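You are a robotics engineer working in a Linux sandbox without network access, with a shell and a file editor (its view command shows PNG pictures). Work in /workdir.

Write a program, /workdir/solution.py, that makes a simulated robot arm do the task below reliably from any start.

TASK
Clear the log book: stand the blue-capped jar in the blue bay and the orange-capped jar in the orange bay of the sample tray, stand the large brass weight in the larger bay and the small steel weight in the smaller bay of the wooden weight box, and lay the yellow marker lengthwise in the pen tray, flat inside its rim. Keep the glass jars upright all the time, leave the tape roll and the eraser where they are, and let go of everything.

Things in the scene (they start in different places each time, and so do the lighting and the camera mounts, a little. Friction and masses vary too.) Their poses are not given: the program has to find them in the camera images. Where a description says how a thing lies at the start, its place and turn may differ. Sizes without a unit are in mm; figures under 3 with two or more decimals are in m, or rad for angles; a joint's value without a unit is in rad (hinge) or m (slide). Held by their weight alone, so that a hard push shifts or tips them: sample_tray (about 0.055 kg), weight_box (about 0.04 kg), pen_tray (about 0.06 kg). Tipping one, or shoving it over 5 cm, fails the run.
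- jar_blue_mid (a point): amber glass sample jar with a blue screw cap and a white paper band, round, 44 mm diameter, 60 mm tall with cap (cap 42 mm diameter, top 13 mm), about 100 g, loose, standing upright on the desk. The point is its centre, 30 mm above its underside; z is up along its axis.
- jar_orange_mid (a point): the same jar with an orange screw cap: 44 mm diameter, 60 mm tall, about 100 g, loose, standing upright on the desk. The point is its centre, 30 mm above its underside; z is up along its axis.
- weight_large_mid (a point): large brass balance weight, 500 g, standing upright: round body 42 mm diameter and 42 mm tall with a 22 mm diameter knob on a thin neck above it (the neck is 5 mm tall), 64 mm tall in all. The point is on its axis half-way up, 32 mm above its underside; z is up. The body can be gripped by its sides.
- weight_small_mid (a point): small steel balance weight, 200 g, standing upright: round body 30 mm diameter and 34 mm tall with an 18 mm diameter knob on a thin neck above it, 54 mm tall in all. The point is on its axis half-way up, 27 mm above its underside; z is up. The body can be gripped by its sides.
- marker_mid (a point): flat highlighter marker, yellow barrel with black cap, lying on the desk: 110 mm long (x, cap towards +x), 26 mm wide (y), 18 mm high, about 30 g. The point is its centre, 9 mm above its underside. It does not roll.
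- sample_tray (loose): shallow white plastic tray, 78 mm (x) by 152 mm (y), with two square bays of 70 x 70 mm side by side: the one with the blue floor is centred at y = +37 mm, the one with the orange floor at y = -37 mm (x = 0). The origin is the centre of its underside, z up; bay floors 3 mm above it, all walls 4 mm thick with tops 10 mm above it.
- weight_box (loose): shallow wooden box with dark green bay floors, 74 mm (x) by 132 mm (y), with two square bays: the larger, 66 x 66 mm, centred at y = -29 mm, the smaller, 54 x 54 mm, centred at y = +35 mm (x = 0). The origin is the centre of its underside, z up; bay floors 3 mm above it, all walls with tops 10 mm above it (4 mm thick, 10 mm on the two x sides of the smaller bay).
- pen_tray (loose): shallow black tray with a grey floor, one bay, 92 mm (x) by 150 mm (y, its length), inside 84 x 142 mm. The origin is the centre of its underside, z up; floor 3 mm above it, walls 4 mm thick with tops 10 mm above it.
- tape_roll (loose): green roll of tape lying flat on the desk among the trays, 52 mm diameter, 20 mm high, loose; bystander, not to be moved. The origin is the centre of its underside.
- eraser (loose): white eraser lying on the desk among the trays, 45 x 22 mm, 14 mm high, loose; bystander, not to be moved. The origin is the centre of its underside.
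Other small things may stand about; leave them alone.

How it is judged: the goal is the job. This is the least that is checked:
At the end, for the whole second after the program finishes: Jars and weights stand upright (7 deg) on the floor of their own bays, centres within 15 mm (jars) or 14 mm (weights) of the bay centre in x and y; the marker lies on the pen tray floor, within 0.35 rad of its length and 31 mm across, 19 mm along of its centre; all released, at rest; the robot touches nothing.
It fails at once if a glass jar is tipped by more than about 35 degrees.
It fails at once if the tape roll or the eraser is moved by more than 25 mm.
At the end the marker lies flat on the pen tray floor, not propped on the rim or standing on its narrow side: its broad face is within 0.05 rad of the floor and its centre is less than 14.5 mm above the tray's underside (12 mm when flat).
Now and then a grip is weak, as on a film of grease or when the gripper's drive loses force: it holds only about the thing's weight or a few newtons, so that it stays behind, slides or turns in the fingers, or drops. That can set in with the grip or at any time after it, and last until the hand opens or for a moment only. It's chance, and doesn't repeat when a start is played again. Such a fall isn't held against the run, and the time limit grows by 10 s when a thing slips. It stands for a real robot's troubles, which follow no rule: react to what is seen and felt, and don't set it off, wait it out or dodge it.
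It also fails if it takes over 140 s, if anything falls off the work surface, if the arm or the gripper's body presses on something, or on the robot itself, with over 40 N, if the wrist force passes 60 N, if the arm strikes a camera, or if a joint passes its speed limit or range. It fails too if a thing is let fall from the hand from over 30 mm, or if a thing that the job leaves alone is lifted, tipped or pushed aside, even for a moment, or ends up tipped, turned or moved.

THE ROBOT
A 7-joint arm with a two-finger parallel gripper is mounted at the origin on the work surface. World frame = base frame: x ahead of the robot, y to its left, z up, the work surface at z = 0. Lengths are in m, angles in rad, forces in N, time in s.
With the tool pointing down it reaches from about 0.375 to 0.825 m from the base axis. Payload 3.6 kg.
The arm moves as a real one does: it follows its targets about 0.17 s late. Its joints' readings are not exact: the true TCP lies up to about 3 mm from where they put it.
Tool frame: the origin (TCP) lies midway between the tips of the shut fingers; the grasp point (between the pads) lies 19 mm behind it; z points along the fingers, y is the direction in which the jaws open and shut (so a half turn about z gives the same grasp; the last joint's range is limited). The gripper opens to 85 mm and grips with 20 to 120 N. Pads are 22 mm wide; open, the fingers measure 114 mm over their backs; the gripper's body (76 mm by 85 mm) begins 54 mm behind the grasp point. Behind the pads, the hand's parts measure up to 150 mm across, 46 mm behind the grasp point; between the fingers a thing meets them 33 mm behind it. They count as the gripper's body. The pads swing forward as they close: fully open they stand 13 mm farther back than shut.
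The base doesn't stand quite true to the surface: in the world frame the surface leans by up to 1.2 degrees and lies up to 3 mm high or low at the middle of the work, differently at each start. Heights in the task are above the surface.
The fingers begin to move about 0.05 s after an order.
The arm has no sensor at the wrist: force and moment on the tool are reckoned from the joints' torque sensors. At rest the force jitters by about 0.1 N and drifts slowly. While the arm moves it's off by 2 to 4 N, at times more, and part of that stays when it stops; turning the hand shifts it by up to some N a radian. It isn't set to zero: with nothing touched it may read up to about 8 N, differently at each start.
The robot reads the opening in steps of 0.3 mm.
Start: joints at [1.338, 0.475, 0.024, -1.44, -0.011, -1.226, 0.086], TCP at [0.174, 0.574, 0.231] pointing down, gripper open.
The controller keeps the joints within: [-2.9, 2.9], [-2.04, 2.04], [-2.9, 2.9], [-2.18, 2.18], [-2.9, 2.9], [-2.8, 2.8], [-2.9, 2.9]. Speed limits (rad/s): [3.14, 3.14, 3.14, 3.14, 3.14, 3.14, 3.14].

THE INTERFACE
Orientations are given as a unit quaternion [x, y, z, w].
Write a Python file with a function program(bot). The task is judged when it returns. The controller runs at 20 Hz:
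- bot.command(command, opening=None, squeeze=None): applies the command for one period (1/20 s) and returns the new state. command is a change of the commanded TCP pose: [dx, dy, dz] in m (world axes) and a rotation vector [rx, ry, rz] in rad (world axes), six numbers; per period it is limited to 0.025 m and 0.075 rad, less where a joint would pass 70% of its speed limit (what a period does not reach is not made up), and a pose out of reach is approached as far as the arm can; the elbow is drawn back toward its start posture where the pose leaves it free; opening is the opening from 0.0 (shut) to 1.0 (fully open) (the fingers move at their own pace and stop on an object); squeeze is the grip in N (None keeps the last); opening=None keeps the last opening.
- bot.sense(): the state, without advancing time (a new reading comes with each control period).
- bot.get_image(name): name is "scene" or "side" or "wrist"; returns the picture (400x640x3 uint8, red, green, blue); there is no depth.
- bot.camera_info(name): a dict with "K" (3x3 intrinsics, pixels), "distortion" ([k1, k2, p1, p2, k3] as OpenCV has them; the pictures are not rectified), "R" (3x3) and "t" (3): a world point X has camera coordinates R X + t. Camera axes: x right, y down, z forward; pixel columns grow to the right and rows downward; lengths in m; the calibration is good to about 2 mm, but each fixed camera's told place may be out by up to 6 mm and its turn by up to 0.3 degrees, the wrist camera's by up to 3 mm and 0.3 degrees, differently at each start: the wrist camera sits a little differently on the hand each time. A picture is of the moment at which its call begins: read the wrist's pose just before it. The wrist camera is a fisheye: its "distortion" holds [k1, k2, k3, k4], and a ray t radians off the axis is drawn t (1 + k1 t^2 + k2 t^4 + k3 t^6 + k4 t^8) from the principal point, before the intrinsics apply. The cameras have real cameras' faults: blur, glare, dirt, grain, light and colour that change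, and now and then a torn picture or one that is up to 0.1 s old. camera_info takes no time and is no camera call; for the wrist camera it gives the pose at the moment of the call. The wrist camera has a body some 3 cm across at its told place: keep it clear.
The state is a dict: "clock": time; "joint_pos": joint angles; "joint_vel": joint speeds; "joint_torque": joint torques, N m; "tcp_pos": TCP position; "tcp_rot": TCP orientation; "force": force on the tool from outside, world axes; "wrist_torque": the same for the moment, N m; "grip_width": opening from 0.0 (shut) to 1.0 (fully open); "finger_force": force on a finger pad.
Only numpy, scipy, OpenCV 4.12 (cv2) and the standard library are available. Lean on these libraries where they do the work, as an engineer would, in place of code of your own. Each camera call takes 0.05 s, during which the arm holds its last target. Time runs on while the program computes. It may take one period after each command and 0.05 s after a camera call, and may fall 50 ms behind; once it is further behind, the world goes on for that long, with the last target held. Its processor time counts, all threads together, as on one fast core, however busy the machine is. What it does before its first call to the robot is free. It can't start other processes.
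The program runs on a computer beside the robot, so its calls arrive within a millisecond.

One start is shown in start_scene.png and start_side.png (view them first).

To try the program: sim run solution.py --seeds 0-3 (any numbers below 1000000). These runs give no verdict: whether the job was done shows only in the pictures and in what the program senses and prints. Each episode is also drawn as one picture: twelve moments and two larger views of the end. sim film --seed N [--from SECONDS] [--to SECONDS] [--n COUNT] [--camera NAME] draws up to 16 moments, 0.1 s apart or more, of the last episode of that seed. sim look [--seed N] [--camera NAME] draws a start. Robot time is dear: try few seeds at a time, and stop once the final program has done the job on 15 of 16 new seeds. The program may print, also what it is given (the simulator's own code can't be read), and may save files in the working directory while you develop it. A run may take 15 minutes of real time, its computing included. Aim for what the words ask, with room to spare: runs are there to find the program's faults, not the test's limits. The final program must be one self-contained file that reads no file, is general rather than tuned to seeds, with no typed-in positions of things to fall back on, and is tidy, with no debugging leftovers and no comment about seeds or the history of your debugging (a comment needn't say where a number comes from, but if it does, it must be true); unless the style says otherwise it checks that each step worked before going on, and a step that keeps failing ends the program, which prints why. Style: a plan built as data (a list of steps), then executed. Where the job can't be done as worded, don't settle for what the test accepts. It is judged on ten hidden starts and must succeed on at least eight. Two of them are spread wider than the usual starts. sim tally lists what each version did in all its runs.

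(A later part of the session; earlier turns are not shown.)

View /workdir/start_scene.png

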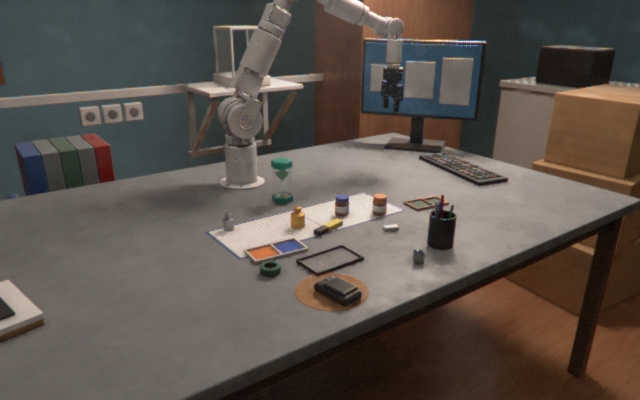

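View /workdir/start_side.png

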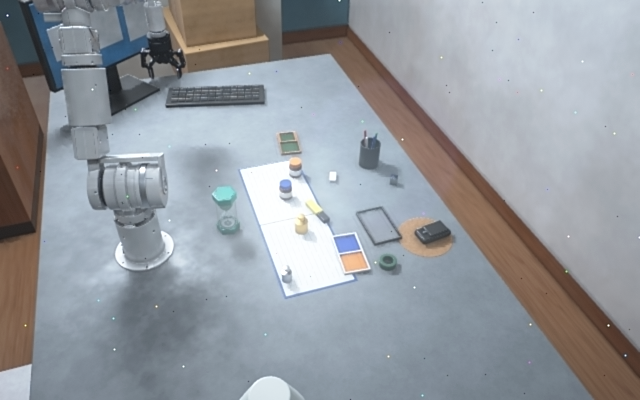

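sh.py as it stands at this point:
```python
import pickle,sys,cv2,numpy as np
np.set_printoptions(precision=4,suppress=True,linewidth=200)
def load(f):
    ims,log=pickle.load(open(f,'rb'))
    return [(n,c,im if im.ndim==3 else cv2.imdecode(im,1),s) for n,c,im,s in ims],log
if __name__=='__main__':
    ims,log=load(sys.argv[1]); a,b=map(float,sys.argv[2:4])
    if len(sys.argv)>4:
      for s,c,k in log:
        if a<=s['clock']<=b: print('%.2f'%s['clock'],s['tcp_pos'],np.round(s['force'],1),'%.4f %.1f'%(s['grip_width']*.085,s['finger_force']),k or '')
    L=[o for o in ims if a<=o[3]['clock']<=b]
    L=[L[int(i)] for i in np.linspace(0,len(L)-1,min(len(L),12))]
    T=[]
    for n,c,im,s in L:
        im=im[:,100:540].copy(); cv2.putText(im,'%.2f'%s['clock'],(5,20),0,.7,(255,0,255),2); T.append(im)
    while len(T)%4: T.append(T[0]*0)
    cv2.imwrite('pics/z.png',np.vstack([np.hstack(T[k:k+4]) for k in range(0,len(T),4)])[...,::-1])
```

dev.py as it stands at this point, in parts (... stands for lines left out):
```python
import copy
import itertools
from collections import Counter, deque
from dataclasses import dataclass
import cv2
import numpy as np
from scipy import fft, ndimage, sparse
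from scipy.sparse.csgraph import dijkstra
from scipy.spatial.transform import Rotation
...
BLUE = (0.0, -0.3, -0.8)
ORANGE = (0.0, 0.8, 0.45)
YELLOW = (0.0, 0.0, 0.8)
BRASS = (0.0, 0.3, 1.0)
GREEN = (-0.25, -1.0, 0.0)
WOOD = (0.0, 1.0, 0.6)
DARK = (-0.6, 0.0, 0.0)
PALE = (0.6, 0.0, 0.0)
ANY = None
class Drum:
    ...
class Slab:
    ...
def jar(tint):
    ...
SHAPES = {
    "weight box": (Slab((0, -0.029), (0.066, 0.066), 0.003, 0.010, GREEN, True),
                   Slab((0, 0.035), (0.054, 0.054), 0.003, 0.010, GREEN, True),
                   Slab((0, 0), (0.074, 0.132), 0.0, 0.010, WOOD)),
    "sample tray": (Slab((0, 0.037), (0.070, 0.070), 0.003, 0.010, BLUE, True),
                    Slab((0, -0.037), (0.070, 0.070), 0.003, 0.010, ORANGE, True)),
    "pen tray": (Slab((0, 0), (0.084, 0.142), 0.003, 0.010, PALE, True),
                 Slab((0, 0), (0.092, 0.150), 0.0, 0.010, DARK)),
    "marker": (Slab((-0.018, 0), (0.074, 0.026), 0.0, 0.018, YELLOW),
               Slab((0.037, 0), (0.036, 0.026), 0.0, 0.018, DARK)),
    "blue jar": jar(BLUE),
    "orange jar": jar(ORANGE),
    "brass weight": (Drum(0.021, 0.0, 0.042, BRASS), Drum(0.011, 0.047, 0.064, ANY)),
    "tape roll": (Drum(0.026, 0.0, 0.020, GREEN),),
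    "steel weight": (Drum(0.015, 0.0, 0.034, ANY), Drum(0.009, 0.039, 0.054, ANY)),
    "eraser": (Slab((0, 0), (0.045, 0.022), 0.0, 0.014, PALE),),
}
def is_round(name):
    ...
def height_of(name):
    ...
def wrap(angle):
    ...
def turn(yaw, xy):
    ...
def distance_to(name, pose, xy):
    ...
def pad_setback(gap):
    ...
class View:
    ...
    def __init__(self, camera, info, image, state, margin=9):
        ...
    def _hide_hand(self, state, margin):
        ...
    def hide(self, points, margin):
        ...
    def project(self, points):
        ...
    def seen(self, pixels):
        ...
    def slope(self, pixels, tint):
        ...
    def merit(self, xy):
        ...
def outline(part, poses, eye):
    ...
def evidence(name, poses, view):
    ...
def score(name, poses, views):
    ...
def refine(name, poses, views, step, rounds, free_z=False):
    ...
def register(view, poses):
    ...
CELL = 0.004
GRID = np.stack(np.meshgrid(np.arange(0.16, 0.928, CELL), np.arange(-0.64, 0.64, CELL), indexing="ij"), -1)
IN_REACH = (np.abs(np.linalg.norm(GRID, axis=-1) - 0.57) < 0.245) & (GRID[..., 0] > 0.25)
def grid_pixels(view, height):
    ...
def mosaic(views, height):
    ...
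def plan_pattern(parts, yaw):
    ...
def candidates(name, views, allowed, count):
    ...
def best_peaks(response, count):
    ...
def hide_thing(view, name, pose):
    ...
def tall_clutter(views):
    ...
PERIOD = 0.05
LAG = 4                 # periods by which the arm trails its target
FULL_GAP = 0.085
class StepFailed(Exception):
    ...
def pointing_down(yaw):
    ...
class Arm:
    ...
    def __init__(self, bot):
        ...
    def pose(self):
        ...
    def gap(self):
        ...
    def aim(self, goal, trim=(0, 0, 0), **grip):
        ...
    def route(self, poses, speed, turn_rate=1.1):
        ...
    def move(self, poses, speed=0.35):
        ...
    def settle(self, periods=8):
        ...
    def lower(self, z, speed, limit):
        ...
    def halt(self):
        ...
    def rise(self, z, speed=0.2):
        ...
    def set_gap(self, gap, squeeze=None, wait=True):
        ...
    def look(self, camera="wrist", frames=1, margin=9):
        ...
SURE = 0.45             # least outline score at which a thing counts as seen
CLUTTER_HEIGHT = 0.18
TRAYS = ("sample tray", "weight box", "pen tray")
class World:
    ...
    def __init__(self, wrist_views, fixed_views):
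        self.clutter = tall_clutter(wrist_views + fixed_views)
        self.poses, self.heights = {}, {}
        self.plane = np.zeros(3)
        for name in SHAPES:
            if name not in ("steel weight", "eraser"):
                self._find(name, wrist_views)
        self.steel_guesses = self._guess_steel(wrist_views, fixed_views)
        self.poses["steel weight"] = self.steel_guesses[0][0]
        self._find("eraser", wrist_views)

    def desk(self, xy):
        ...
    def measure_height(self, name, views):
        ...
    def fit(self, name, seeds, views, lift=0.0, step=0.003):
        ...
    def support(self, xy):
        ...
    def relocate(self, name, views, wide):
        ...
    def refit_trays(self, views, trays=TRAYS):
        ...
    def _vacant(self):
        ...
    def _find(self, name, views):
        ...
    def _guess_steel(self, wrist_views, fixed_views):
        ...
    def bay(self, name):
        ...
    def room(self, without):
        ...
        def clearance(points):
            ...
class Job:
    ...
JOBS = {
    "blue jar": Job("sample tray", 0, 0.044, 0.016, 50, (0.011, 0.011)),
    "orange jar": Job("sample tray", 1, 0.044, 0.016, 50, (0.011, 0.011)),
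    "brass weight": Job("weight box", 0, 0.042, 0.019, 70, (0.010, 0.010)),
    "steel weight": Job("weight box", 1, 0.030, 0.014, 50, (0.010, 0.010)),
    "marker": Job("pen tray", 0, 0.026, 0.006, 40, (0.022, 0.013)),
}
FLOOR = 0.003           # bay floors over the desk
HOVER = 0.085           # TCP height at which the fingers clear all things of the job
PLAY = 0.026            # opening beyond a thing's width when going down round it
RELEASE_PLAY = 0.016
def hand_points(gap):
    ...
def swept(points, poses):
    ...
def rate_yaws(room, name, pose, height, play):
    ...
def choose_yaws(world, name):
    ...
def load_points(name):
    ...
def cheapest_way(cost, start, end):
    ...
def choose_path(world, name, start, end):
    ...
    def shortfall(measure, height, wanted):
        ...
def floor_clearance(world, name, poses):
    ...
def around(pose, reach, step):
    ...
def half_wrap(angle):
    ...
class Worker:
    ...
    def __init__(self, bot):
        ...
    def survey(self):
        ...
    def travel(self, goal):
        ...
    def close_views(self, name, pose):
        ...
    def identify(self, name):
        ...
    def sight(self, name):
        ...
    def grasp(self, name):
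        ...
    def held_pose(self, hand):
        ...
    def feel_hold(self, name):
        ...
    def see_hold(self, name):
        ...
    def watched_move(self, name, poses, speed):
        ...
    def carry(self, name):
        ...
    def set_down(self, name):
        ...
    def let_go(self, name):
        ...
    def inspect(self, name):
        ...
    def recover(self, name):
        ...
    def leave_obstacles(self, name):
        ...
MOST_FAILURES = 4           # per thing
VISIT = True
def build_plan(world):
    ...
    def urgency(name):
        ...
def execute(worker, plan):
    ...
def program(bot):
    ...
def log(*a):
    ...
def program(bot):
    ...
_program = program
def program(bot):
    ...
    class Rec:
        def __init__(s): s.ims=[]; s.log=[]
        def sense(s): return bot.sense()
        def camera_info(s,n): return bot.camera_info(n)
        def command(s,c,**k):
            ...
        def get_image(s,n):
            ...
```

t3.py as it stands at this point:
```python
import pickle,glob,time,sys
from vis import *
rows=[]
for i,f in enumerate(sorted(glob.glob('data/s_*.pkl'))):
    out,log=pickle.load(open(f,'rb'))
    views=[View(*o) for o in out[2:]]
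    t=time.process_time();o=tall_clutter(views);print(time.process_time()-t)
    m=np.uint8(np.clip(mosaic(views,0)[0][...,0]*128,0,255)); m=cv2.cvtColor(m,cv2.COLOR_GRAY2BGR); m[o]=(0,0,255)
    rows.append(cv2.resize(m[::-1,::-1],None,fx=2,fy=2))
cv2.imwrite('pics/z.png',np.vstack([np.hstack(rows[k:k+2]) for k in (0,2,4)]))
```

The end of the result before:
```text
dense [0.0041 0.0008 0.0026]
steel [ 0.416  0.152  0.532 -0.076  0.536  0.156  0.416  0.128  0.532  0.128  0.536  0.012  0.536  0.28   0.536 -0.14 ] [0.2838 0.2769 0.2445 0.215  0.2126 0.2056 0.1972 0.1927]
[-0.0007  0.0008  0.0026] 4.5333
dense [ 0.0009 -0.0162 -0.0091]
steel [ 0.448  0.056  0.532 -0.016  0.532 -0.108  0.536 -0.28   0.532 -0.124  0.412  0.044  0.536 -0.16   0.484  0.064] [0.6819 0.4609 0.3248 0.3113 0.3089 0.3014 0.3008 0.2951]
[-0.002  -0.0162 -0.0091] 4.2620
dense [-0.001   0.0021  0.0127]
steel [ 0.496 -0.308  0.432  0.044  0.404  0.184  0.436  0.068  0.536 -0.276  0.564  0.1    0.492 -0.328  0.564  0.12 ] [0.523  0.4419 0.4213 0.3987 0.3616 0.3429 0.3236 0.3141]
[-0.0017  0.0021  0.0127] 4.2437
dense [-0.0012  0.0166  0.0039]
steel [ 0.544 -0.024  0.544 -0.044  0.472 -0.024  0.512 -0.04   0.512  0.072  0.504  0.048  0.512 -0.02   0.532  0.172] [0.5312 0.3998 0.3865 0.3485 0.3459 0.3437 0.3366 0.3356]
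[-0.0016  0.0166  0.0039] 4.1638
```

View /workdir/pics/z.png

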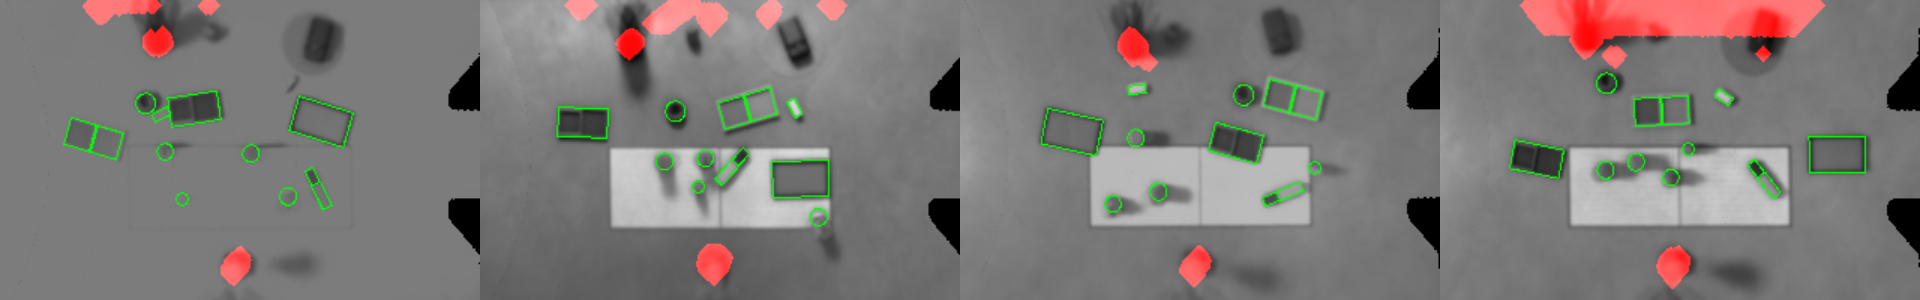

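```bash
cd /workdir; sed -i 's/self._find("eraser", wrist_views)/self._find("eraser", groups[0])/' work.py; cat work.py touch.txt rec.txt > dev.py; time sim run dev.py --seeds 0,2,4,5,6,7 > o.txt; cat > flt.py <<'E'
import sys,re
for l in open(sys.argv[1]):
    l=l.rstrip()
    if re.match(r'\s*(find|yaws|dense|printed|steel \[)',l) or 'drawn' in l: continue
    if l.strip().startswith('sags'):
        v=[tuple(map(float,x.split('/'))) for x in l.split()[1:]]
        if v: l='    sags n=%d max %d, min in_place %.2f, max excess %.2f'%(len(v),max(a for a,b,c in v),min(b for a,b,c in v),max(c-b for a,b,c in v))+(' '+' '.join(l.split()[-6:]) if max(c-b for a,b,c in v)>.15 else '')
    print(l)
E
python3 flt.py o.txt
```

```text
seed 0: ran (106.11 s, 6.41 s of it while the program computed)
  peaks (forces smoothed over 0.04 s; joint_speed as a share of its limit): {'wrist_N': 24.39, 'joint_speed': 0.37}
    plane [-0.001   0.0001  0.0021]
    guess [ 0.5374 -0.0767 -0.0012  0.    ] 0.2734 0.3400 0.0194
    guess [ 0.4151  0.1571 -0.0007  0.    ] 0.2675 0.6246 0.5126
    sight brass weight [ 0.5353  0.2012 -0.0006  0.    ] [-0.0029  0.0004  0.      0.    ] 0.9124 [0.5565 1.0527] [0.5551]
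    grip 0.0399 72.6372 [5.6601 0.7318 7.5772] 30.1333
    held [ 0.0003 -0.0015 -0.0191  0.    ] 1.0873
    lift 0.0240 0.0788 0.0862 0.0792 0.1912
    sags n=15 max 2, min in_place 1.01, max excess 0.00
    tray [-0.003  -0.0023  0.      0.0196] 1.7347
    touch True -0.0012 [ 4.0954 -0.9973  3.4294] 72.2445
    INSPECT brass weight [-0.0004  0.0009] 0.9728 0 36.9500
    sight steel weight [ 0.4162  0.1553 -0.0007  0.    ] [ 0.001  -0.0018 -0.      0.    ] 0.6362 [0.5037 0.5455 0.6187] [0.3653]
    grip 0.0281 49.9085 [2.2289 1.05   1.1806] 44.4167
    held [ 0.0031 -0.0026 -0.0138  0.    ] 0.7657
    lift 0.0240 0.0253 0.1400 0.0253 0.2255
    sags n=14 max 6, min in_place 0.27, max excess 0.06
    tray [ 0.0056 -0.0011  0.      0.0081] 1.4806
    touch True -0.0006 [-0.0284  3.7652  5.3509] 50.5032
    INSPECT steel weight [ 0.0003 -0.0015] 1.0013 0 51.2167
    sight blue jar [ 0.5313 -0.0312 -0.0011  0.    ] [-0.0015 -0.0001  0.      0.    ] 1.1247 [0.907  1.1342] [0.9947]
    grip 0.0433 5.6832 [ 5.694  -1.5184 -1.2537] 57.8917
    57.9 s: the grip on the blue jar is weak
    grip 0.0424 51.5175 [ 5.4666 -0.786   1.7291] 59.2417
    held [-0.0041  0.0002 -0.0159 -0.    ] 0.9553
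    lift 0.0240 0.0905 0.0988 0.1431 0.5599
    sags n=23 max 2, min in_place 0.78, max excess 0.00
    tray [-0.003  -0.0041 -0.      0.0146] 1.5581
    touch True 0.0037 [ 5.1933 -2.1491  5.5976] 51.8855
    INSPECT blue jar [ 0.0012 -0.001 ] 1.2689 0 67.5250
    sight orange jar [ 0.4197 -0.128  -0.0013  0.    ] [-0.0031  0.0024  0.      0.    ] 1.3428 [1.2269 1.2811] [1.0154]
    grip 0.0430 13.5350 [ 4.2357 -6.1283 -3.5447] 74.6000
    74.6 s: the grip on the orange jar is weak
    grip 0.0424 51.4366 [ 4.5382 -5.4117 12.9037] 76.0000
    held [-0.0012 -0.0033 -0.0157  0.    ] 0.8775
    lift 0.0240 0.0288 0.0501 0.0288 0.5283
    sags n=22 max 2, min in_place 0.38, max excess 0.00
    tray [ 0.0009  0.0019  0.     -0.0095] 1.3699
    touch True 0.0042 [2.006  1.9413 9.0426] 51.8448
    INSPECT orange jar [-0.0014 -0.0026] 0.7084 0 84.0333
    sight marker [ 0.4434 -0.2076 -0.0015  0.4711] [-0.0008  0.0024  0.      0.0012] 1.4366 [1.2527 1.4065] [0.348]
    grip 0.0257 0.9152 [ 4.8119  0.7394 -4.3799] 90.8833
    90.9 s: the grip on the marker is weak
    grip 0.0248 42.7192 [5.1163 1.0682 3.1311] 92.2333
    held [-0.0006 -0.0026 -0.0056 -0.    ] 1.0147
    lift 0.0240 0.1875 0.1875 0.2337 0.1737
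    sags n=15 max 4, min in_place 0.86, max excess 0.00
    tray [ 0.0028 -0.0032 -0.      0.    ] 1.1309
    touch True -0.0004 [0.2711 2.9323 8.0387] 43.0009
    INSPECT marker [0.0004 0.0021] 0.9900 -0.0119 99.0000
    Done
    DESK True 0.0005025885526288062
    end 104.6 /workdir/data/r_25152_15423.pkl
seed 2: ran (128.51 s, 7.31 s of it while the program computed)
  peaks (forces smoothed over 0.04 s; joint_speed as a share of its limit): {'wrist_N': 26.82, 'joint_speed': 0.44}
    plane [-0.0019  0.0028  0.013 ]
    guess [ 0.4919 -0.3154 -0.0061  0.    ] 0.5244 0.4242 0.4333
    sight steel weight [ 0.4922 -0.3071 -0.006   0.    ] [0.0004 0.0084 0.0001 0.    ] 0.4275 [ 0.7506 -0.0732  0.4698] [0.4646]
    grip 0.0281 50.0793 [-3.0907 -1.9304  7.1674] 24.7167
    held [ 0.0003 -0.0026 -0.0141  0.    ] 0.4275
    lift 0.0240 0.0369 0.0369 0.0841 0.3359
    sags n=19 max 14, min in_place 0.11, max excess 0.07
    tray [-0.0025  0.0012 -0.      0.0058] 1.7598
    touch True 0.0003 [-4.7841 -1.7198 10.1757] 50.8204
    INSPECT steel weight [0.0008 0.0022] 1.0611 0 32.3417
    sight brass weight [0.4034 0.2305 0.0007 0.    ] [-0.0001  0.0011  0.      0.    ] 1.1151 [1.0721 1.0256] [0.8398]
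    grip 0.0396 71.1711 [-1.268  -1.3695  3.067 ] 38.8667
    held [-0.0033 -0.0003 -0.0192  0.    ] 0.8002
    lift 0.0240 0.0288 0.0651 0.0291 0.4706
    FALSE ALARM
    FALSE ALARM
    FALSE ALARM
    FALSE ALARM
    FALSE ALARM
    sags n=29 max 10, min in_place 0.66, max excess 0.24 8/0.70/0.84 10/0.66/0.80 6/0.79/0.86 6/0.96/1.08 6/1.00/1.17 6/0.95/1.19
    45.2 s, carry: the brass weight moved in the fingers
    recover 0.0060 0.0173 0.0396 71.6059
    sight brass weight [ 0.5164  0.1056 -0.0006  0.7409] [0.0043 0.0027 0.0002 0.    ] 1.3527 [0.9512 1.4449] [0.8121]
    grip 0.0396 72.5940 [-2.0078 -0.3734 14.6161] 54.3750
    held [ 0.0006 -0.0011 -0.019  -0.    ] 1.0259
    lift 0.0240 0.0291 0.0358 0.0291 0.2928
    sags n=18 max 2, min in_place 0.97, max excess 0.00
    tray [ 0.001  -0.001   0.0001 -0.0005] 1.8418
    touch True -0.0002 [-4.2467  0.9348 13.2177] 73.2536
    INSPECT brass weight [-0.0002  0.0009] 1.2867 0 61.7167
    sight blue jar [ 0.4329  0.1126 -0.0008  0.    ] [-0.0021  0.0044  0.      0.    ] 1.1404 [0.9946 1.0879] [0.7983]
    grip 0.0424 51.6396 [-2.552  -0.3424 13.2803] 68.3167
    held [ 0.0002  0.0004 -0.0158 -0.    ] 0.9862
    lift 0.0240 0.0200 0.1013 0.0480 0.5136
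    sags n=24 max 2, min in_place 0.82, max excess 0.00
    tray [-0.0035  0.0006 -0.0001  0.0283] 1.6675
    touch True -0.0005 [-4.1251 -0.0633  7.4127] 51.9994
    INSPECT blue jar [-0.0015 -0.0003] 1.3825 0 77.1583
    sight orange jar [0.5714 0.1675 0.0003 0.    ] [-0.001  -0.0015 -0.      0.    ] 1.6821 [1.5471 1.6058] [1.4244]
    grip 0.0424 51.4907 [-2.5053 -0.4212 -1.7356] 84.1083
    held [-0.0011  0.0003 -0.0159  0.    ] 1.5171
    lift 0.0240 0.0291 0.0920 0.0291 0.6183
    sags n=9 max 6, min in_place 0.92, max excess 0.24 -2/1.41/1.41 -2/1.43/1.43 -2/1.48/1.48 4/1.06/1.06 6/1.02/1.24 6/0.92/1.16
    86.2 s, carry: the orange jar moved in the fingers
    recover 0.0060 0.0195 0.0430 22.2319
    sight orange jar [ 0.5131  0.1116 -0.0005  0.8023] [0.003  0.0012 0.0006 0.    ] 1.5731 [1.4495 1.5009] [1.3011]
    grip 0.0424 51.9784 [-4.4566 -0.1894 19.699 ] 96.2167
    held [-0.0008  0.0004 -0.015   0.    ] 1.0144
    lift 0.0240 0.0200 0.1292 0.0291 0.5370
    sags n=24 max -2, min in_place 0.84, max excess 0.00
    tray [-0.0003  0.002   0.     -0.0052] 1.5147
    touch True -0.0004 [-2.8159 -0.5064  4.3977] 51.7132
    INSPECT orange jar [-0.0024 -0.0001] 1.4603 0 105.0667
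    sight marker [ 0.4268 -0.2185 -0.0051  1.9542] [-0.0016  0.0039  0.      0.0058] 1.5950 [1.552  1.4754] [0.3633]
    grip 0.0248 41.7529 [-3.8097 -0.9187 -0.5587] 111.1500
    held [-0.0004 -0.0022 -0.0055  3.1416] 1.1709
    lift 0.0240 0.0394 0.1000 0.1358 0.6067
    sags n=28 max 6, min in_place 1.07, max excess 0.02
    tray [ 0.004  -0.0014 -0.0001  0.0012] 1.3587
    touch True 0.0008 [-1.2979 -0.1794  5.5047] 42.2738
    INSPECT marker [0.0009 0.0024] 1.5209 0.0035 120.6833
    Done
    DESK True -0.00039853031553221084
    end 126.9333 /workdir/data/r_25212_15428.pkl
seed 4: ran (115.12 s, 7.27 s of it while the program computed)
  peaks (forces smoothed over 0.04 s; joint_speed as a share of its limit): {'wrist_N': 29.84, 'joint_speed': 0.39}
    plane [-0.001  -0.0145 -0.0027]
    guess [ 0.4567 -0.1123  0.0006  0.    ] 0.8126 0.7960 0.4894
    sight brass weight [0.4208 0.0941 0.0006 0.    ] [ 0.0048  0.001  -0.0001  0.    ] 1.1998 [1.0901 1.1514] [0.9029]
    grip 0.0399 71.0856 [-6.1336  2.6896  7.7728] 24.4167
    held [ 0.0017 -0.0009 -0.0191  0.    ] 0.7907
    lift 0.0240 0.0358 0.0358 0.0841 0.2694
    sags n=16 max 2, min in_place 0.69, max excess 0.00
    tray [ 0.001  -0.0017  0.0001  0.0052] 1.9900
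    touch True 0.0002 [-7.3969  3.1258  6.1856] 72.3564
    INSPECT brass weight [-0.      0.0005] 1.1501 0 31.5250
    sight orange jar [ 0.4736 -0.193   0.0006  0.    ] [ 0.0033  0.0004 -0.      0.    ] 1.4984 [1.433  1.3811] [1.1373]
    grip 0.0427 51.0038 [-2.2774  6.2281 16.5481] 37.8833
    held [-0.0049 -0.001  -0.0155 -0.    ] 0.8433
    lift 0.0240 0.0377 0.0377 0.2682 0.2844
    sags n=14 max 8, min in_place 0.64, max excess 0.33 8/0.75/0.88 -4/0.84/0.84 8/0.73/0.80 8/0.82/0.90 8/0.73/0.97 8/0.71/1.04
    40.9 s, carry: the orange jar moved in the fingers
    recover 0.0080 0.0139 0.0424 50.7783
    sight orange jar [ 0.464  -0.3913  0.0013 -0.7046] [ 0.0025 -0.0011 -0.0001  0.    ] 1.5576 [1.4349 1.4769] [1.44]
    grip 0.0424 51.1576 [0.3196 4.9133 8.6965] 50.8333
    held [-0.0026 -0.0024 -0.016   0.    ] 1.1738
    lift 0.0240 0.2289 0.2289 0.2682 0.0830
    FALSE ALARM
    FALSE ALARM
    FALSE ALARM
    FALSE ALARM
    sags n=19 max 10, min in_place 0.68, max excess 0.19 8/0.69/0.87 8/0.73/0.86 8/0.71/0.86 8/0.71/0.86 8/0.77/0.77 8/0.77/0.77
    tray [-0.0022 -0.0005  0.0002  0.0058] 1.7958
    touch True 0.0001 [-2.0216  5.6853  8.8971] 51.6560
    INSPECT orange jar [0.0042 0.0011] 1.1805 0 58.8250
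    sight steel weight [ 0.4571 -0.1113  0.0006  0.    ] [ 0.0004  0.001  -0.      0.    ] 0.9297 [0.67   0.7886 0.9744] [0.7613]
    grip 0.0281 49.7641 [-3.7616  3.0198  2.3311] 66.7583
    held [ 0.0024 -0.0002 -0.0138  0.    ] 0.7142
    lift 0.0240 0.0120 0.1265 0.0280 0.4176
    lift 0.0340 0.0233 0.1265 0.0280 0.3177
    sags n=19 max 36, min in_place 0.31, max excess 0.14
    tray [0.0023 0.     0.     0.0058] 1.8435
    touch True -0.0000 [-6.3838 -0.2646 15.6964] 50.9740
    INSPECT steel weight [0.0012 0.0004] 0.9957 0 74.5083
    sight blue jar [ 0.5255  0.2989 -0.0015  0.    ] [-0.0014  0.0018  0.      0.    ] 1.1566 [1.1375 1.0315] [0.8518]
    grip 0.0427 31.1515 [-4.3559  2.7429  2.9763] 81.1667
    held [ 0.004  -0.0007 -0.0144  0.    ] 1.3324
    lift 0.0240 0.0305 0.0680 0.0305 0.7692
    sags n=29 max 4, min in_place 0.72, max excess 0.00
    tray [-0.0001 -0.0013  0.0001 -0.0044] 1.7195
    touch True -0.0002 [0.7449 4.2729 4.3584] 32.0800
    INSPECT blue jar [-0.0004  0.0013] 1.2885 0 90.8750
    sight marker [ 0.5068  0.1173 -0.0007  1.1156] [ 0.0012  0.0001 -0.      0.0107] 1.6821 [1.6548 1.5438] [0.4856]
    grip 0.0257 2.6132 [-3.2518 -1.274  -0.0797] 98.5250
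    98.5 s: the grip on the marker is weak
    grip 0.0248 43.0206 [-3.2695 -0.5935  3.4953] 99.8750
    held [ 0.0021 -0.002  -0.0057  0.    ] 1.1274
    lift 0.0240 0.0040 0.0040 0.0744 0.3944
    sags n=19 max 2, min in_place 0.94, max excess 0.00
    tray [ 0.003  -0.0012 -0.0001  0.0127] 1.4885
    touch True -0.0002 [-5.7318 -1.0396 13.6283] 44.1417
    INSPECT marker [-0.002  -0.0011] 1.5515 0.0076 107.7750
    Done
    DESK True 0.002243714264723615
    end 113.575 /workdir/data/r_25177_15424.pkl
seed 5: ran (98.24 s, 6.59 s of it while the program computed)
  peaks (forces smoothed over 0.04 s; joint_speed as a share of its limit): {'wrist_N': 25.18, 'joint_speed': 0.53}
    plane [-0.0031 -0.0001  0.0186]
    guess [ 0.3927 -0.2167 -0.0071  0.    ] 0.6848 0.8357 0.5789
    sight steel weight [ 0.3927 -0.2151 -0.0071  0.    ] [-0.0001  0.0016  0.      0.    ] 0.8136 [0.6766 0.5838 0.8691] [0.609]
    grip 0.0293 5.6266 [ 3.7039 -7.0516  0.2058] 25.0667
    25.1 s: the grip on the steel weight is weak
    grip 0.0281 49.6713 [ 3.325  -6.8887 12.005 ] 26.4167
    held [-0.0003 -0.0024 -0.014  -0.    ] 0.5979
    lift 0.0240 0.1109 0.1109 0.1476 0.1659
    sags n=13 max 6, min in_place 0.54, max excess 0.00
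    tray [ 0.001  -0.0045 -0.0001  0.0083] 1.8595
    touch True -0.0002 [ 2.1639 -2.3971 11.9269] 50.8576
    INSPECT steel weight [0.0022 0.0012] 1.2145 0 32.8417
    sight blue jar [ 0.5311  0.1242 -0.0008  0.    ] [ 0.0016 -0.0046 -0.0001  0.    ] 1.8740 [1.5997 1.8824] [1.315]
    grip 0.0424 51.3581 [ 2.0585 -3.077   2.7015] 39.3750
    held [-0.0011  0.0002 -0.0156  0.    ] 1.4663
    lift 0.0240 0.0431 0.0534 0.0671 0.2511
    sags n=17 max 0, min in_place 1.31, max excess 0.00
    tray [ 0.002  -0.0036 -0.0001  0.0126] 1.7970
    touch True -0.0007 [ 0.8897 -3.0228 12.8045] 52.5460
    INSPECT blue jar [0.0023 0.    ] 1.6944 0 46.8000
    sight brass weight [ 0.5243  0.0019 -0.003   0.    ] [ 0.0021 -0.0076 -0.0001  0.    ] 1.3334 [1.2396 1.2576] [0.9947]
    grip 0.0396 71.5837 [ 0.3751 -2.2214 22.8592] 53.3333
    held [ 0.0018 -0.0011 -0.0189 -0.    ] 0.8703
    lift 0.0240 0.0226 0.0394 0.0283 0.4045
    sags n=21 max 2, min in_place 0.78, max excess 0.00
    tray [-0.0024  0.     -0.0001 -0.0127] 1.6943
    touch True 0.0005 [ 0.3755 -3.4602 12.6463] 72.7182
    INSPECT brass weight [0.0001 0.0014] 1.1395 0 61.5167
    sight orange jar [ 0.4568 -0.0656 -0.0043  0.    ] [ 0.0026 -0.0018 -0.      0.    ] 1.5910 [1.4808 1.504 ] [1.2683]
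    grip 0.0424 50.8748 [ 0.1601 -3.2646  6.8311] 68.7083
    held [ 0.0022 -0.0019 -0.016  -0.    ] 1.1806
    lift 0.0240 0.0291 0.0923 0.0291 0.3952
    sags n=19 max 2, min in_place 1.09, max excess 0.00
    tray [-0.0025  0.0027 -0.     -0.0037] 1.6636
    touch True -0.0010 [-0.6344 -1.4535 13.5342] 51.8953
    INSPECT orange jar [-0.0021  0.0004] 1.8342 0 76.5000
    sight marker [0.4408 0.3079 0.0027 3.2692] [ 0.0032 -0.0024 -0.0001 -0.0101] 1.7071 [1.4856 1.6946] [0.2868]
    grip 0.0248 43.0241 [ 1.3041 -2.4984 13.9991] 82.6833
    held [ 0.0017 -0.0022 -0.0054  3.1416] 1.6252
    lift 0.0240 0.0400 0.0506 0.0640 0.4690
    sags n=23 max 2, min in_place 1.34, max excess 0.00
    tray [ 0.0019 -0.0025 -0.0001  0.0062] 1.3869
    touch True 0.0007 [-0.1383 -3.3214  8.1787] 42.5312
    INSPECT marker [0.0016 0.0043] 1.5054 -0.0349 91.0667
    Done
    DESK True 0.0003364779438998675
    end 96.7667 /workdir/data/r_25138_15427.pkl
seed 6: ran (96.17 s, 6.17 s of it while the program computed)
  peaks (forces smoothed over 0.04 s; joint_speed as a share of its limit): {'wrist_N': 24.5, 'joint_speed': 0.39}
    plane [ 0.0008 -0.0202  0.0021]
    guess [ 0.5494 -0.1138  0.0006  0.    ] 0.3537 0.4637 0.3810
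    sight steel weight [ 0.5496 -0.1139  0.0006  0.    ] [ 0.0002 -0.     -0.      0.    ] 0.4269 [ 0.7923 -0.063   0.3986] [0.3823]
    grip 0.0281 49.9991 [ 0.7627 -1.6443 10.5349] 24.2583
    held [ 0.0002  0.0021 -0.0141 -0.    ] 0.5930
    lift 0.0240 0.0283 0.0283 0.0482 0.1571
    sags n=12 max 6, min in_place 0.36, max excess 0.05
    tray [-0.0004 -0.0037  0.0001  0.0103] 1.7521
    touch True 0.0002 [1.2914 0.4628 7.127 ] 50.2304
    INSPECT steel weight [-0.     -0.0025] 1.0819 0 30.7083
    sight blue jar [0.4578 0.2302 0.0031 0.    ] [-0.0003  0.0004  0.      0.    ] 1.2828 [1.1745 1.2095] [1.0637]
    grip 0.0424 50.9431 [1.1442 0.4059 0.2549] 37.5833
    held [ 0.0015  0.0002 -0.0155  0.    ] 0.9337
    lift 0.0240 0.0680 0.0680 0.0792 0.1488
    sags n=13 max 0, min in_place 0.73, max excess 0.00
    tray [-0.0012 -0.003  -0.0001  0.0121] 1.4687
    touch True 0.0005 [-1.4061  0.1876 13.5672] 52.1947
    INSPECT blue jar [ 0.0003 -0.0009] 1.3266 0 43.9917
    sight orange jar [ 0.4402 -0.0353  0.003   0.    ] [ 0.0021  0.0019 -0.      0.    ] 1.2875 [1.1193 1.2385] [0.9457]
    grip 0.0424 50.3938 [ 1.374   2.2004 10.5283] 50.4417
    held [-0.0009  0.0004 -0.0158  0.    ] 0.8225
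    lift 0.0240 0.0268 0.0538 0.0268 0.3719
    sags n=19 max 0, min in_place 0.72, max excess 0.00
    tray [-0.0014  0.0016  0.0001 -0.0037] 1.3810
    touch True 0.0009 [-2.2866  3.3009 16.2184] 52.2576
    INSPECT orange jar [ 0.0011 -0.003 ] 1.2449 0 58.1833
    sight brass weight [0.4612 0.1012 0.0028 0.    ] [ 0.0013  0.     -0.      0.    ] 0.8696 [1.0675 0.587 ] [0.785]
    grip 0.0396 73.7501 [-2.0878  0.6788 23.282 ] 65.2833
    held [-0.0027 -0.0015 -0.0184 -0.    ] 0.7462
    lift 0.0240 0.0243 0.0312 0.0243 0.5144
    sags n=23 max 2, min in_place 0.64, max excess 0.00
    tray [-0.001   0.0011  0.     -0.0051] 1.5231
    touch True 0.0002 [-3.1542 -4.0359  9.4463] 72.8413
    INSPECT brass weight [-0.0015 -0.0056] 1.2632 0 73.8333
    sight marker [0.525  0.0627 0.0014 0.6249] [-0.0004 -0.0013  0.      0.0028] 1.2907 [1.1914 1.2556] [0.389]
    grip 0.0248 42.1055 [0.1431 1.357  1.2528] 80.9500
    held [ 0.0031 -0.0013 -0.0055 -0.    ] 0.7942
    lift 0.0240 0.0595 0.0595 0.0679 0.2195
    sags n=21 max 0, min in_place 0.68, max excess 0.00
    tray [-0.0005 -0.0023 -0.0001  0.0381] 0.9804
    touch True 0.0005 [-5.4627 -1.5874 15.5721] 43.4790
    INSPECT marker [-0.0013  0.0033] 1.1604 0.0510 89.0417
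    Done
    DESK True 0.00022750672349891566
    end 94.6917 /workdir/data/r_25341_11701.pkl
seed 7: ran (113.68 s, 7.23 s of it while the program computed)
  peaks (forces smoothed over 0.04 s; joint_speed as a share of its limit): {'wrist_N': 26.1, 'joint_speed': 0.37}
    plane [-0.0007  0.0111  0.0149]
    guess [ 0.3923 -0.3155 -0.0071  0.    ] 0.4289 0.4685 0.3450
    sight blue jar [ 0.4589  0.036  -0.0011  0.    ] [0.0008 0.0031 0.     0.    ] 1.3208 [1.2866 1.1943] [1.0194]
    grip 0.0430 16.9815 [ 0.679  -3.8615  0.7521] 23.6000
    23.6 s: the grip on the blue jar is weak
    grip 0.0424 51.1113 [ 0.5281 -4.0764  5.5879] 25.0000
    held [ 0.0002  0.0004 -0.0163  0.    ] 1.0402
    lift 0.0240 0.0560 0.0601 0.0560 0.2518
    sags n=17 max -2, min in_place 0.92, max excess 0.00
    tray [ 0.001   0.0008 -0.0002 -0.0083] 1.5860
    touch True -0.0001 [-1.2424 -1.972  15.7364] 52.2316
    INSPECT blue jar [-0.0015 -0.    ] 1.5470 0 32.2917
    sight brass weight [ 0.4648 -0.0851 -0.0029  0.    ] [0.0043 0.0016 0.0001 0.    ] 1.2181 [1.1386 1.1437] [0.9424]
    grip 0.0396 72.8406 [ 0.0822 -3.3976 25.0014] 38.7750
    held [-0.001  -0.0002 -0.019  -0.    ] 1.0631
    lift 0.0240 0.0339 0.0342 0.1252 0.2523
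    sags n=16 max 4, min in_place 0.99, max excess 0.00
    tray [ 0.     -0.0016  0.0001  0.0272] 1.7349
    touch True -0.0003 [-1.7    -4.2098  5.2461] 72.2986
    INSPECT brass weight [-0.0001  0.0008] 1.1134 0 45.7583
    sight orange jar [ 0.5228 -0.1446 -0.0031  0.    ] [0.0024 0.0023 0.0001 0.    ] 1.6803 [1.4297 1.6325] [1.2248]
    grip 0.0424 50.9638 [ 0.4643 -3.9869  9.767 ] 52.0083
    held [-0.0002  0.0003 -0.0158 -0.    ] 1.1127
    lift 0.0240 0.0322 0.1013 0.0322 0.3476
    sags n=18 max 0, min in_place 1.02, max excess 0.00
    tray [-0.001   0.0015  0.0001  0.0014] 1.5303
    touch True 0.0005 [ 0.0524 -0.5218 20.3554] 52.4162
    INSPECT orange jar [-0.0007 -0.0004] 1.7226 0 59.3417
    sight steel weight [ 0.3907 -0.3177 -0.0072  0.    ] [-0.0016 -0.0022 -0.      0.    ] 0.4899 [0.3105 0.5388 0.4695] [0.3171]
    grip 0.0281 50.6024 [-4.2301 -3.1135 20.8788] 68.2667
    held [ 0.0011 -0.0049 -0.0134  0.    ] 0.6232
    lift 0.0240 0.0268 0.2642 0.0268 0.5714
    sags n=23 max 8, min in_place 0.10, max excess 0.16 6/0.29/0.34 8/0.17/0.31 6/0.32/0.39 6/0.21/0.33 6/0.12/0.28 6/0.10/0.25
    73.1 s, carry: the steel weight moved in the fingers
    recover 0.0220 0.0003 0.0278 53.2080
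    sight steel weight [ 0.632   0.1315  0.0052 -1.0799] [ 0.036   0.002  -0.0099  0.    ] 0.4254 [0.3254 0.2693 0.5049] [0.0236]
    grip 0.0000 0.0000 [-1.7764 -6.4641  1.2538] 83.5083
    83.5 s, grasp: the fingers closed to 0 mm on the steel weight
    sight steel weight [ 0.5589  0.1312  0.0014 -1.0799] [-0.0732 -0.0003 -0.0038  0.    ] 0.5887 [0.611  0.2294 0.555 ] [0.3291]
    grip 0.0330 44.0605 [-0.5261 -5.1957  5.4374] 93.3417
    held [-0.0056  0.0001 -0.0143  0.    ] 0.6575
    lift 0.0240 0.0253 0.0447 0.0253 0.0846
    sags n=8 max 14, min in_place 0.32, max excess 0.31 2/0.64/0.64 0/0.67/0.67 0/0.73/0.73 0/0.50/0.50 14/0.32/0.63 14/0.57/0.78
    95.3 s, carry: the steel weight moved in the fingers
    recover 0.0140 0.0113 0.0330 44.5044
    sight steel weight [ 0.5815  0.149   0.0019 -0.5603] [-0.0035  0.0026  0.0001  0.    ] 0.5506 [0.6222 0.0405 0.8141] [0.3066]
    grip 0.0303 46.4776 [-0.4678 -4.9943  4.1748] 106.3667
    held [-0.0051 -0.0046 -0.0137  0.    ] 0.5500
    lift 0.0240 0.0240 0.0512 0.0253 0.0633
    sags n=13 max 38, min in_place 0.13, max excess 0.27 16/0.36/0.41 -2/0.36/0.36 14/0.27/0.31 8/0.21/0.27 36/0.14/0.34 38/0.13/0.40
    109.2 s, carry: the steel weight moved in the fingers
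    recover 0.0380 -0.0102 0.0303 46.1765
    Stopped: the steel weight moved in the fingers (failure 4 with this thing)
    end 112.1833 /workdir/data/r_25399_13488.pkl
6 run

real	8m18.086s
user	0m0.031s
sys	0m0.008s
```

```bash
cd /workdir; cat > crop.py <<'E'
import sys,cv2,numpy as np
from sh import load
rows=[]
for a in sys.argv[1:]:
    f,t0,t1=a.split(':'); ims,lg=load(f'data/r_{f}.pkl')
    L=[o for o in ims if float(t0)<=o[3]['clock']<=float(t1)]
    L=[L[int(i)] for i in np.linspace(0,len(L)-1,8)]; T=[]
    for o in L:
        im=cv2.resize(o[2][170:340,240:400],None,fx=1.5,fy=1.5); cv2.putText(im,'%.2f %.0f'%(o[3]['clock'],o[3]['finger_force']),(5,20),0,.6,(255,0,255),2);T.append(im)
    rows.append(np.hstack(T))
cv2.imwrite('pics/z.png',np.vstack(rows)[...,::-1])
E
python3 crop.py 25399_13488:68:72 25399_13488:72:73.7 25399_13488:74:96 25212_15428:38.8:45.3 25177_15424:37.8:41 25212_15428:24.7:29
```

View /workdir/pics/z.png

```bash
cd /workdir; grep "seed 7 drawn" o.txt; cp $(grep "seed 7 drawn" o.txt | awk '{print $NF}') pics/last.png
```

View /workdir/pics/last.png

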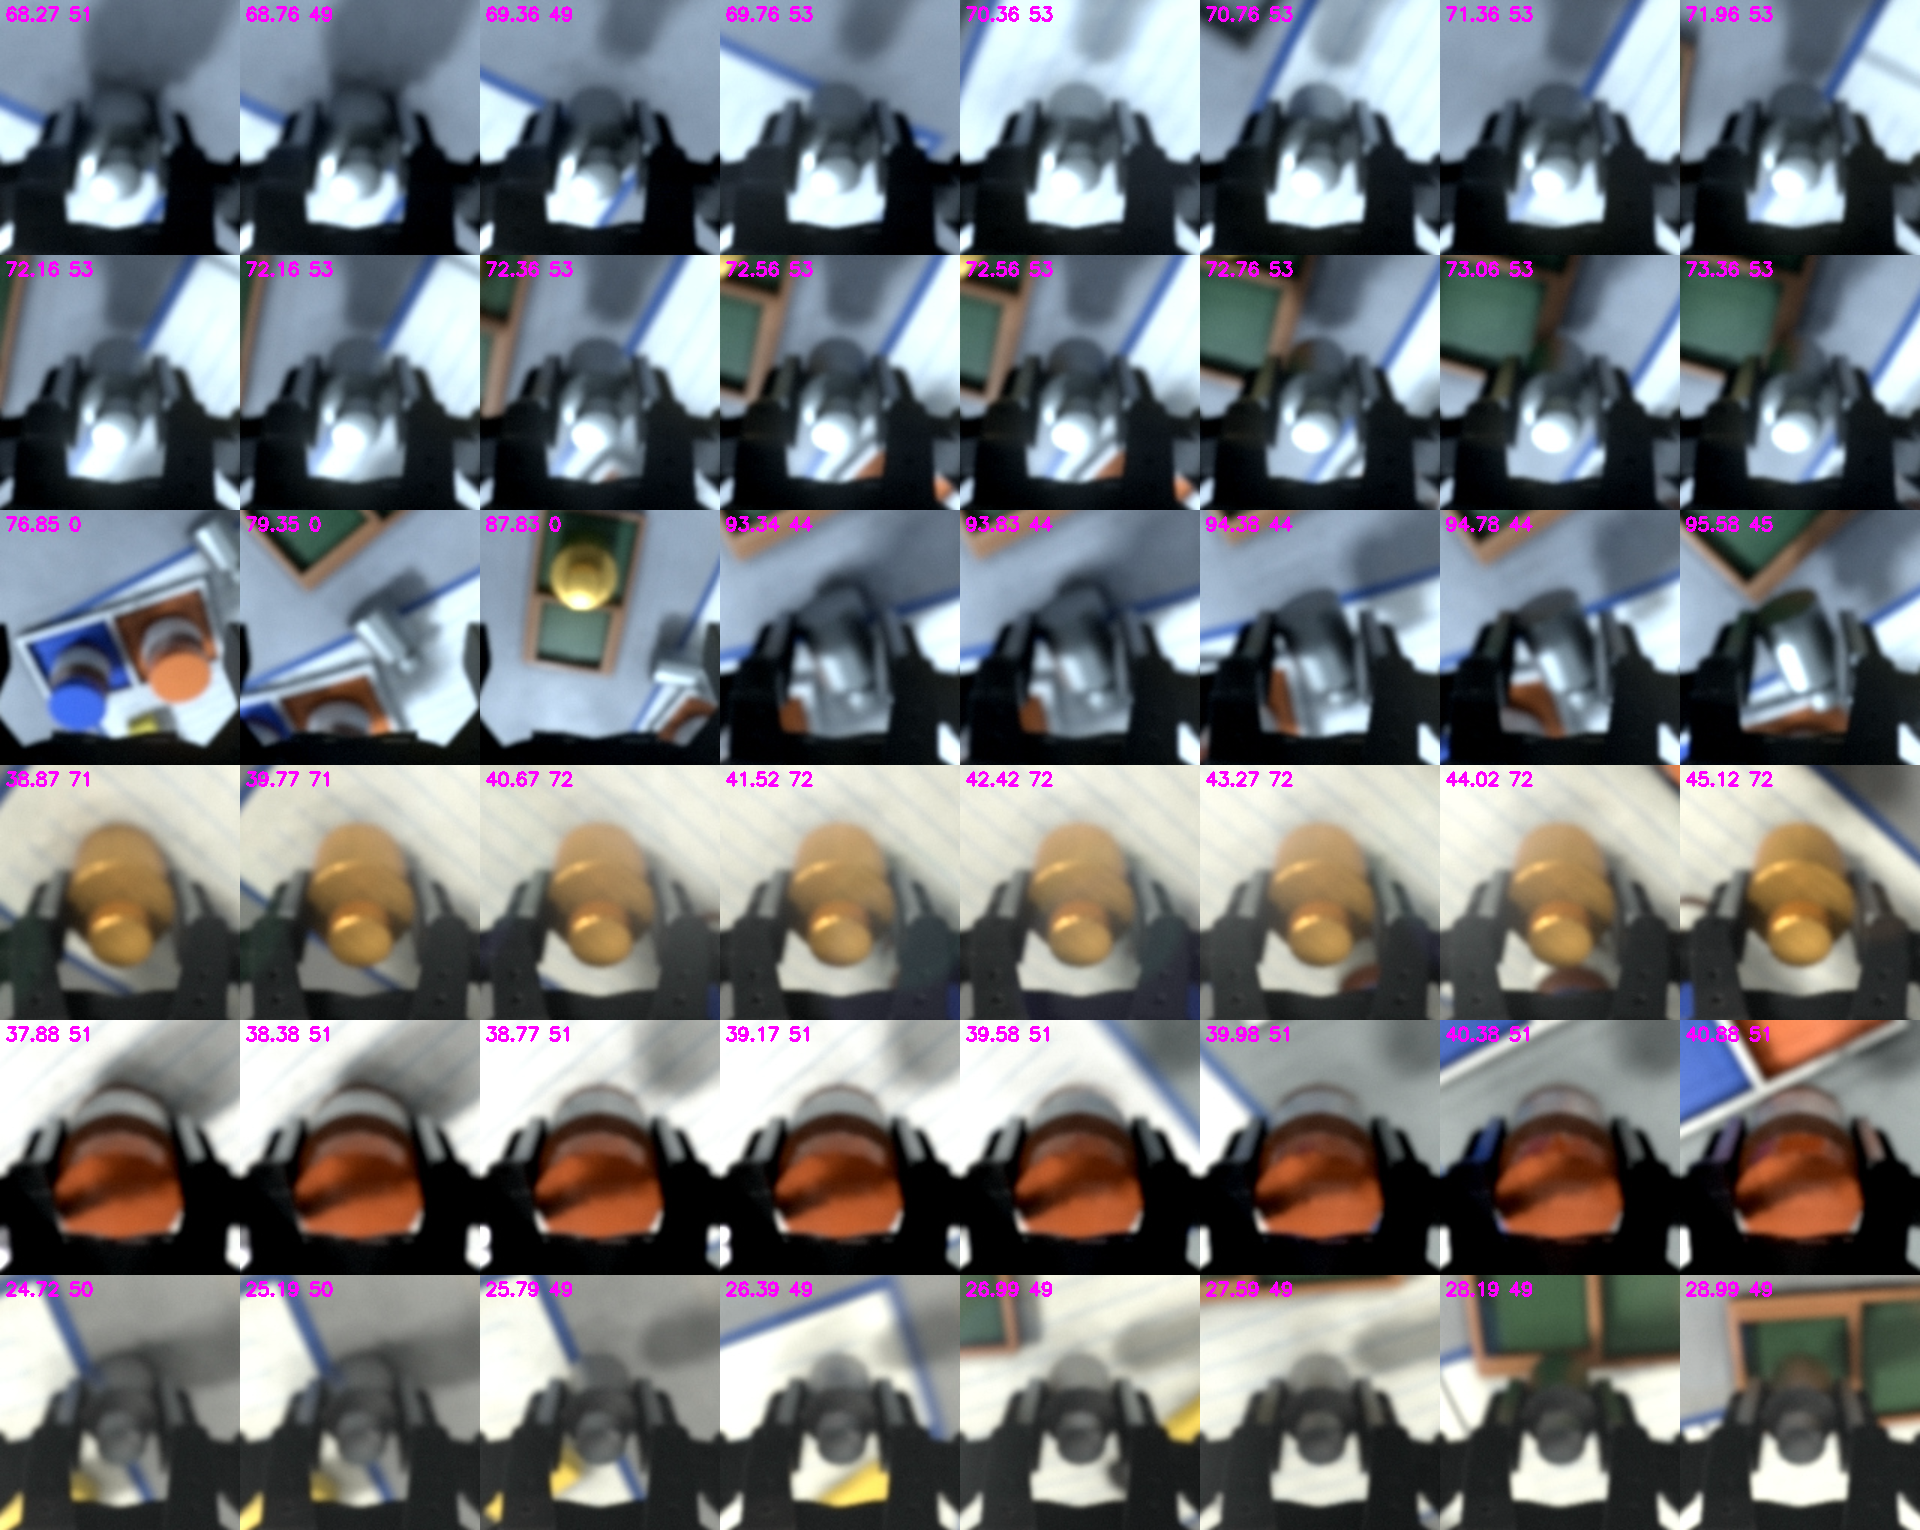

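```text
seed 7 drawn, picture: /workdir/pics/film_19_7.png
```

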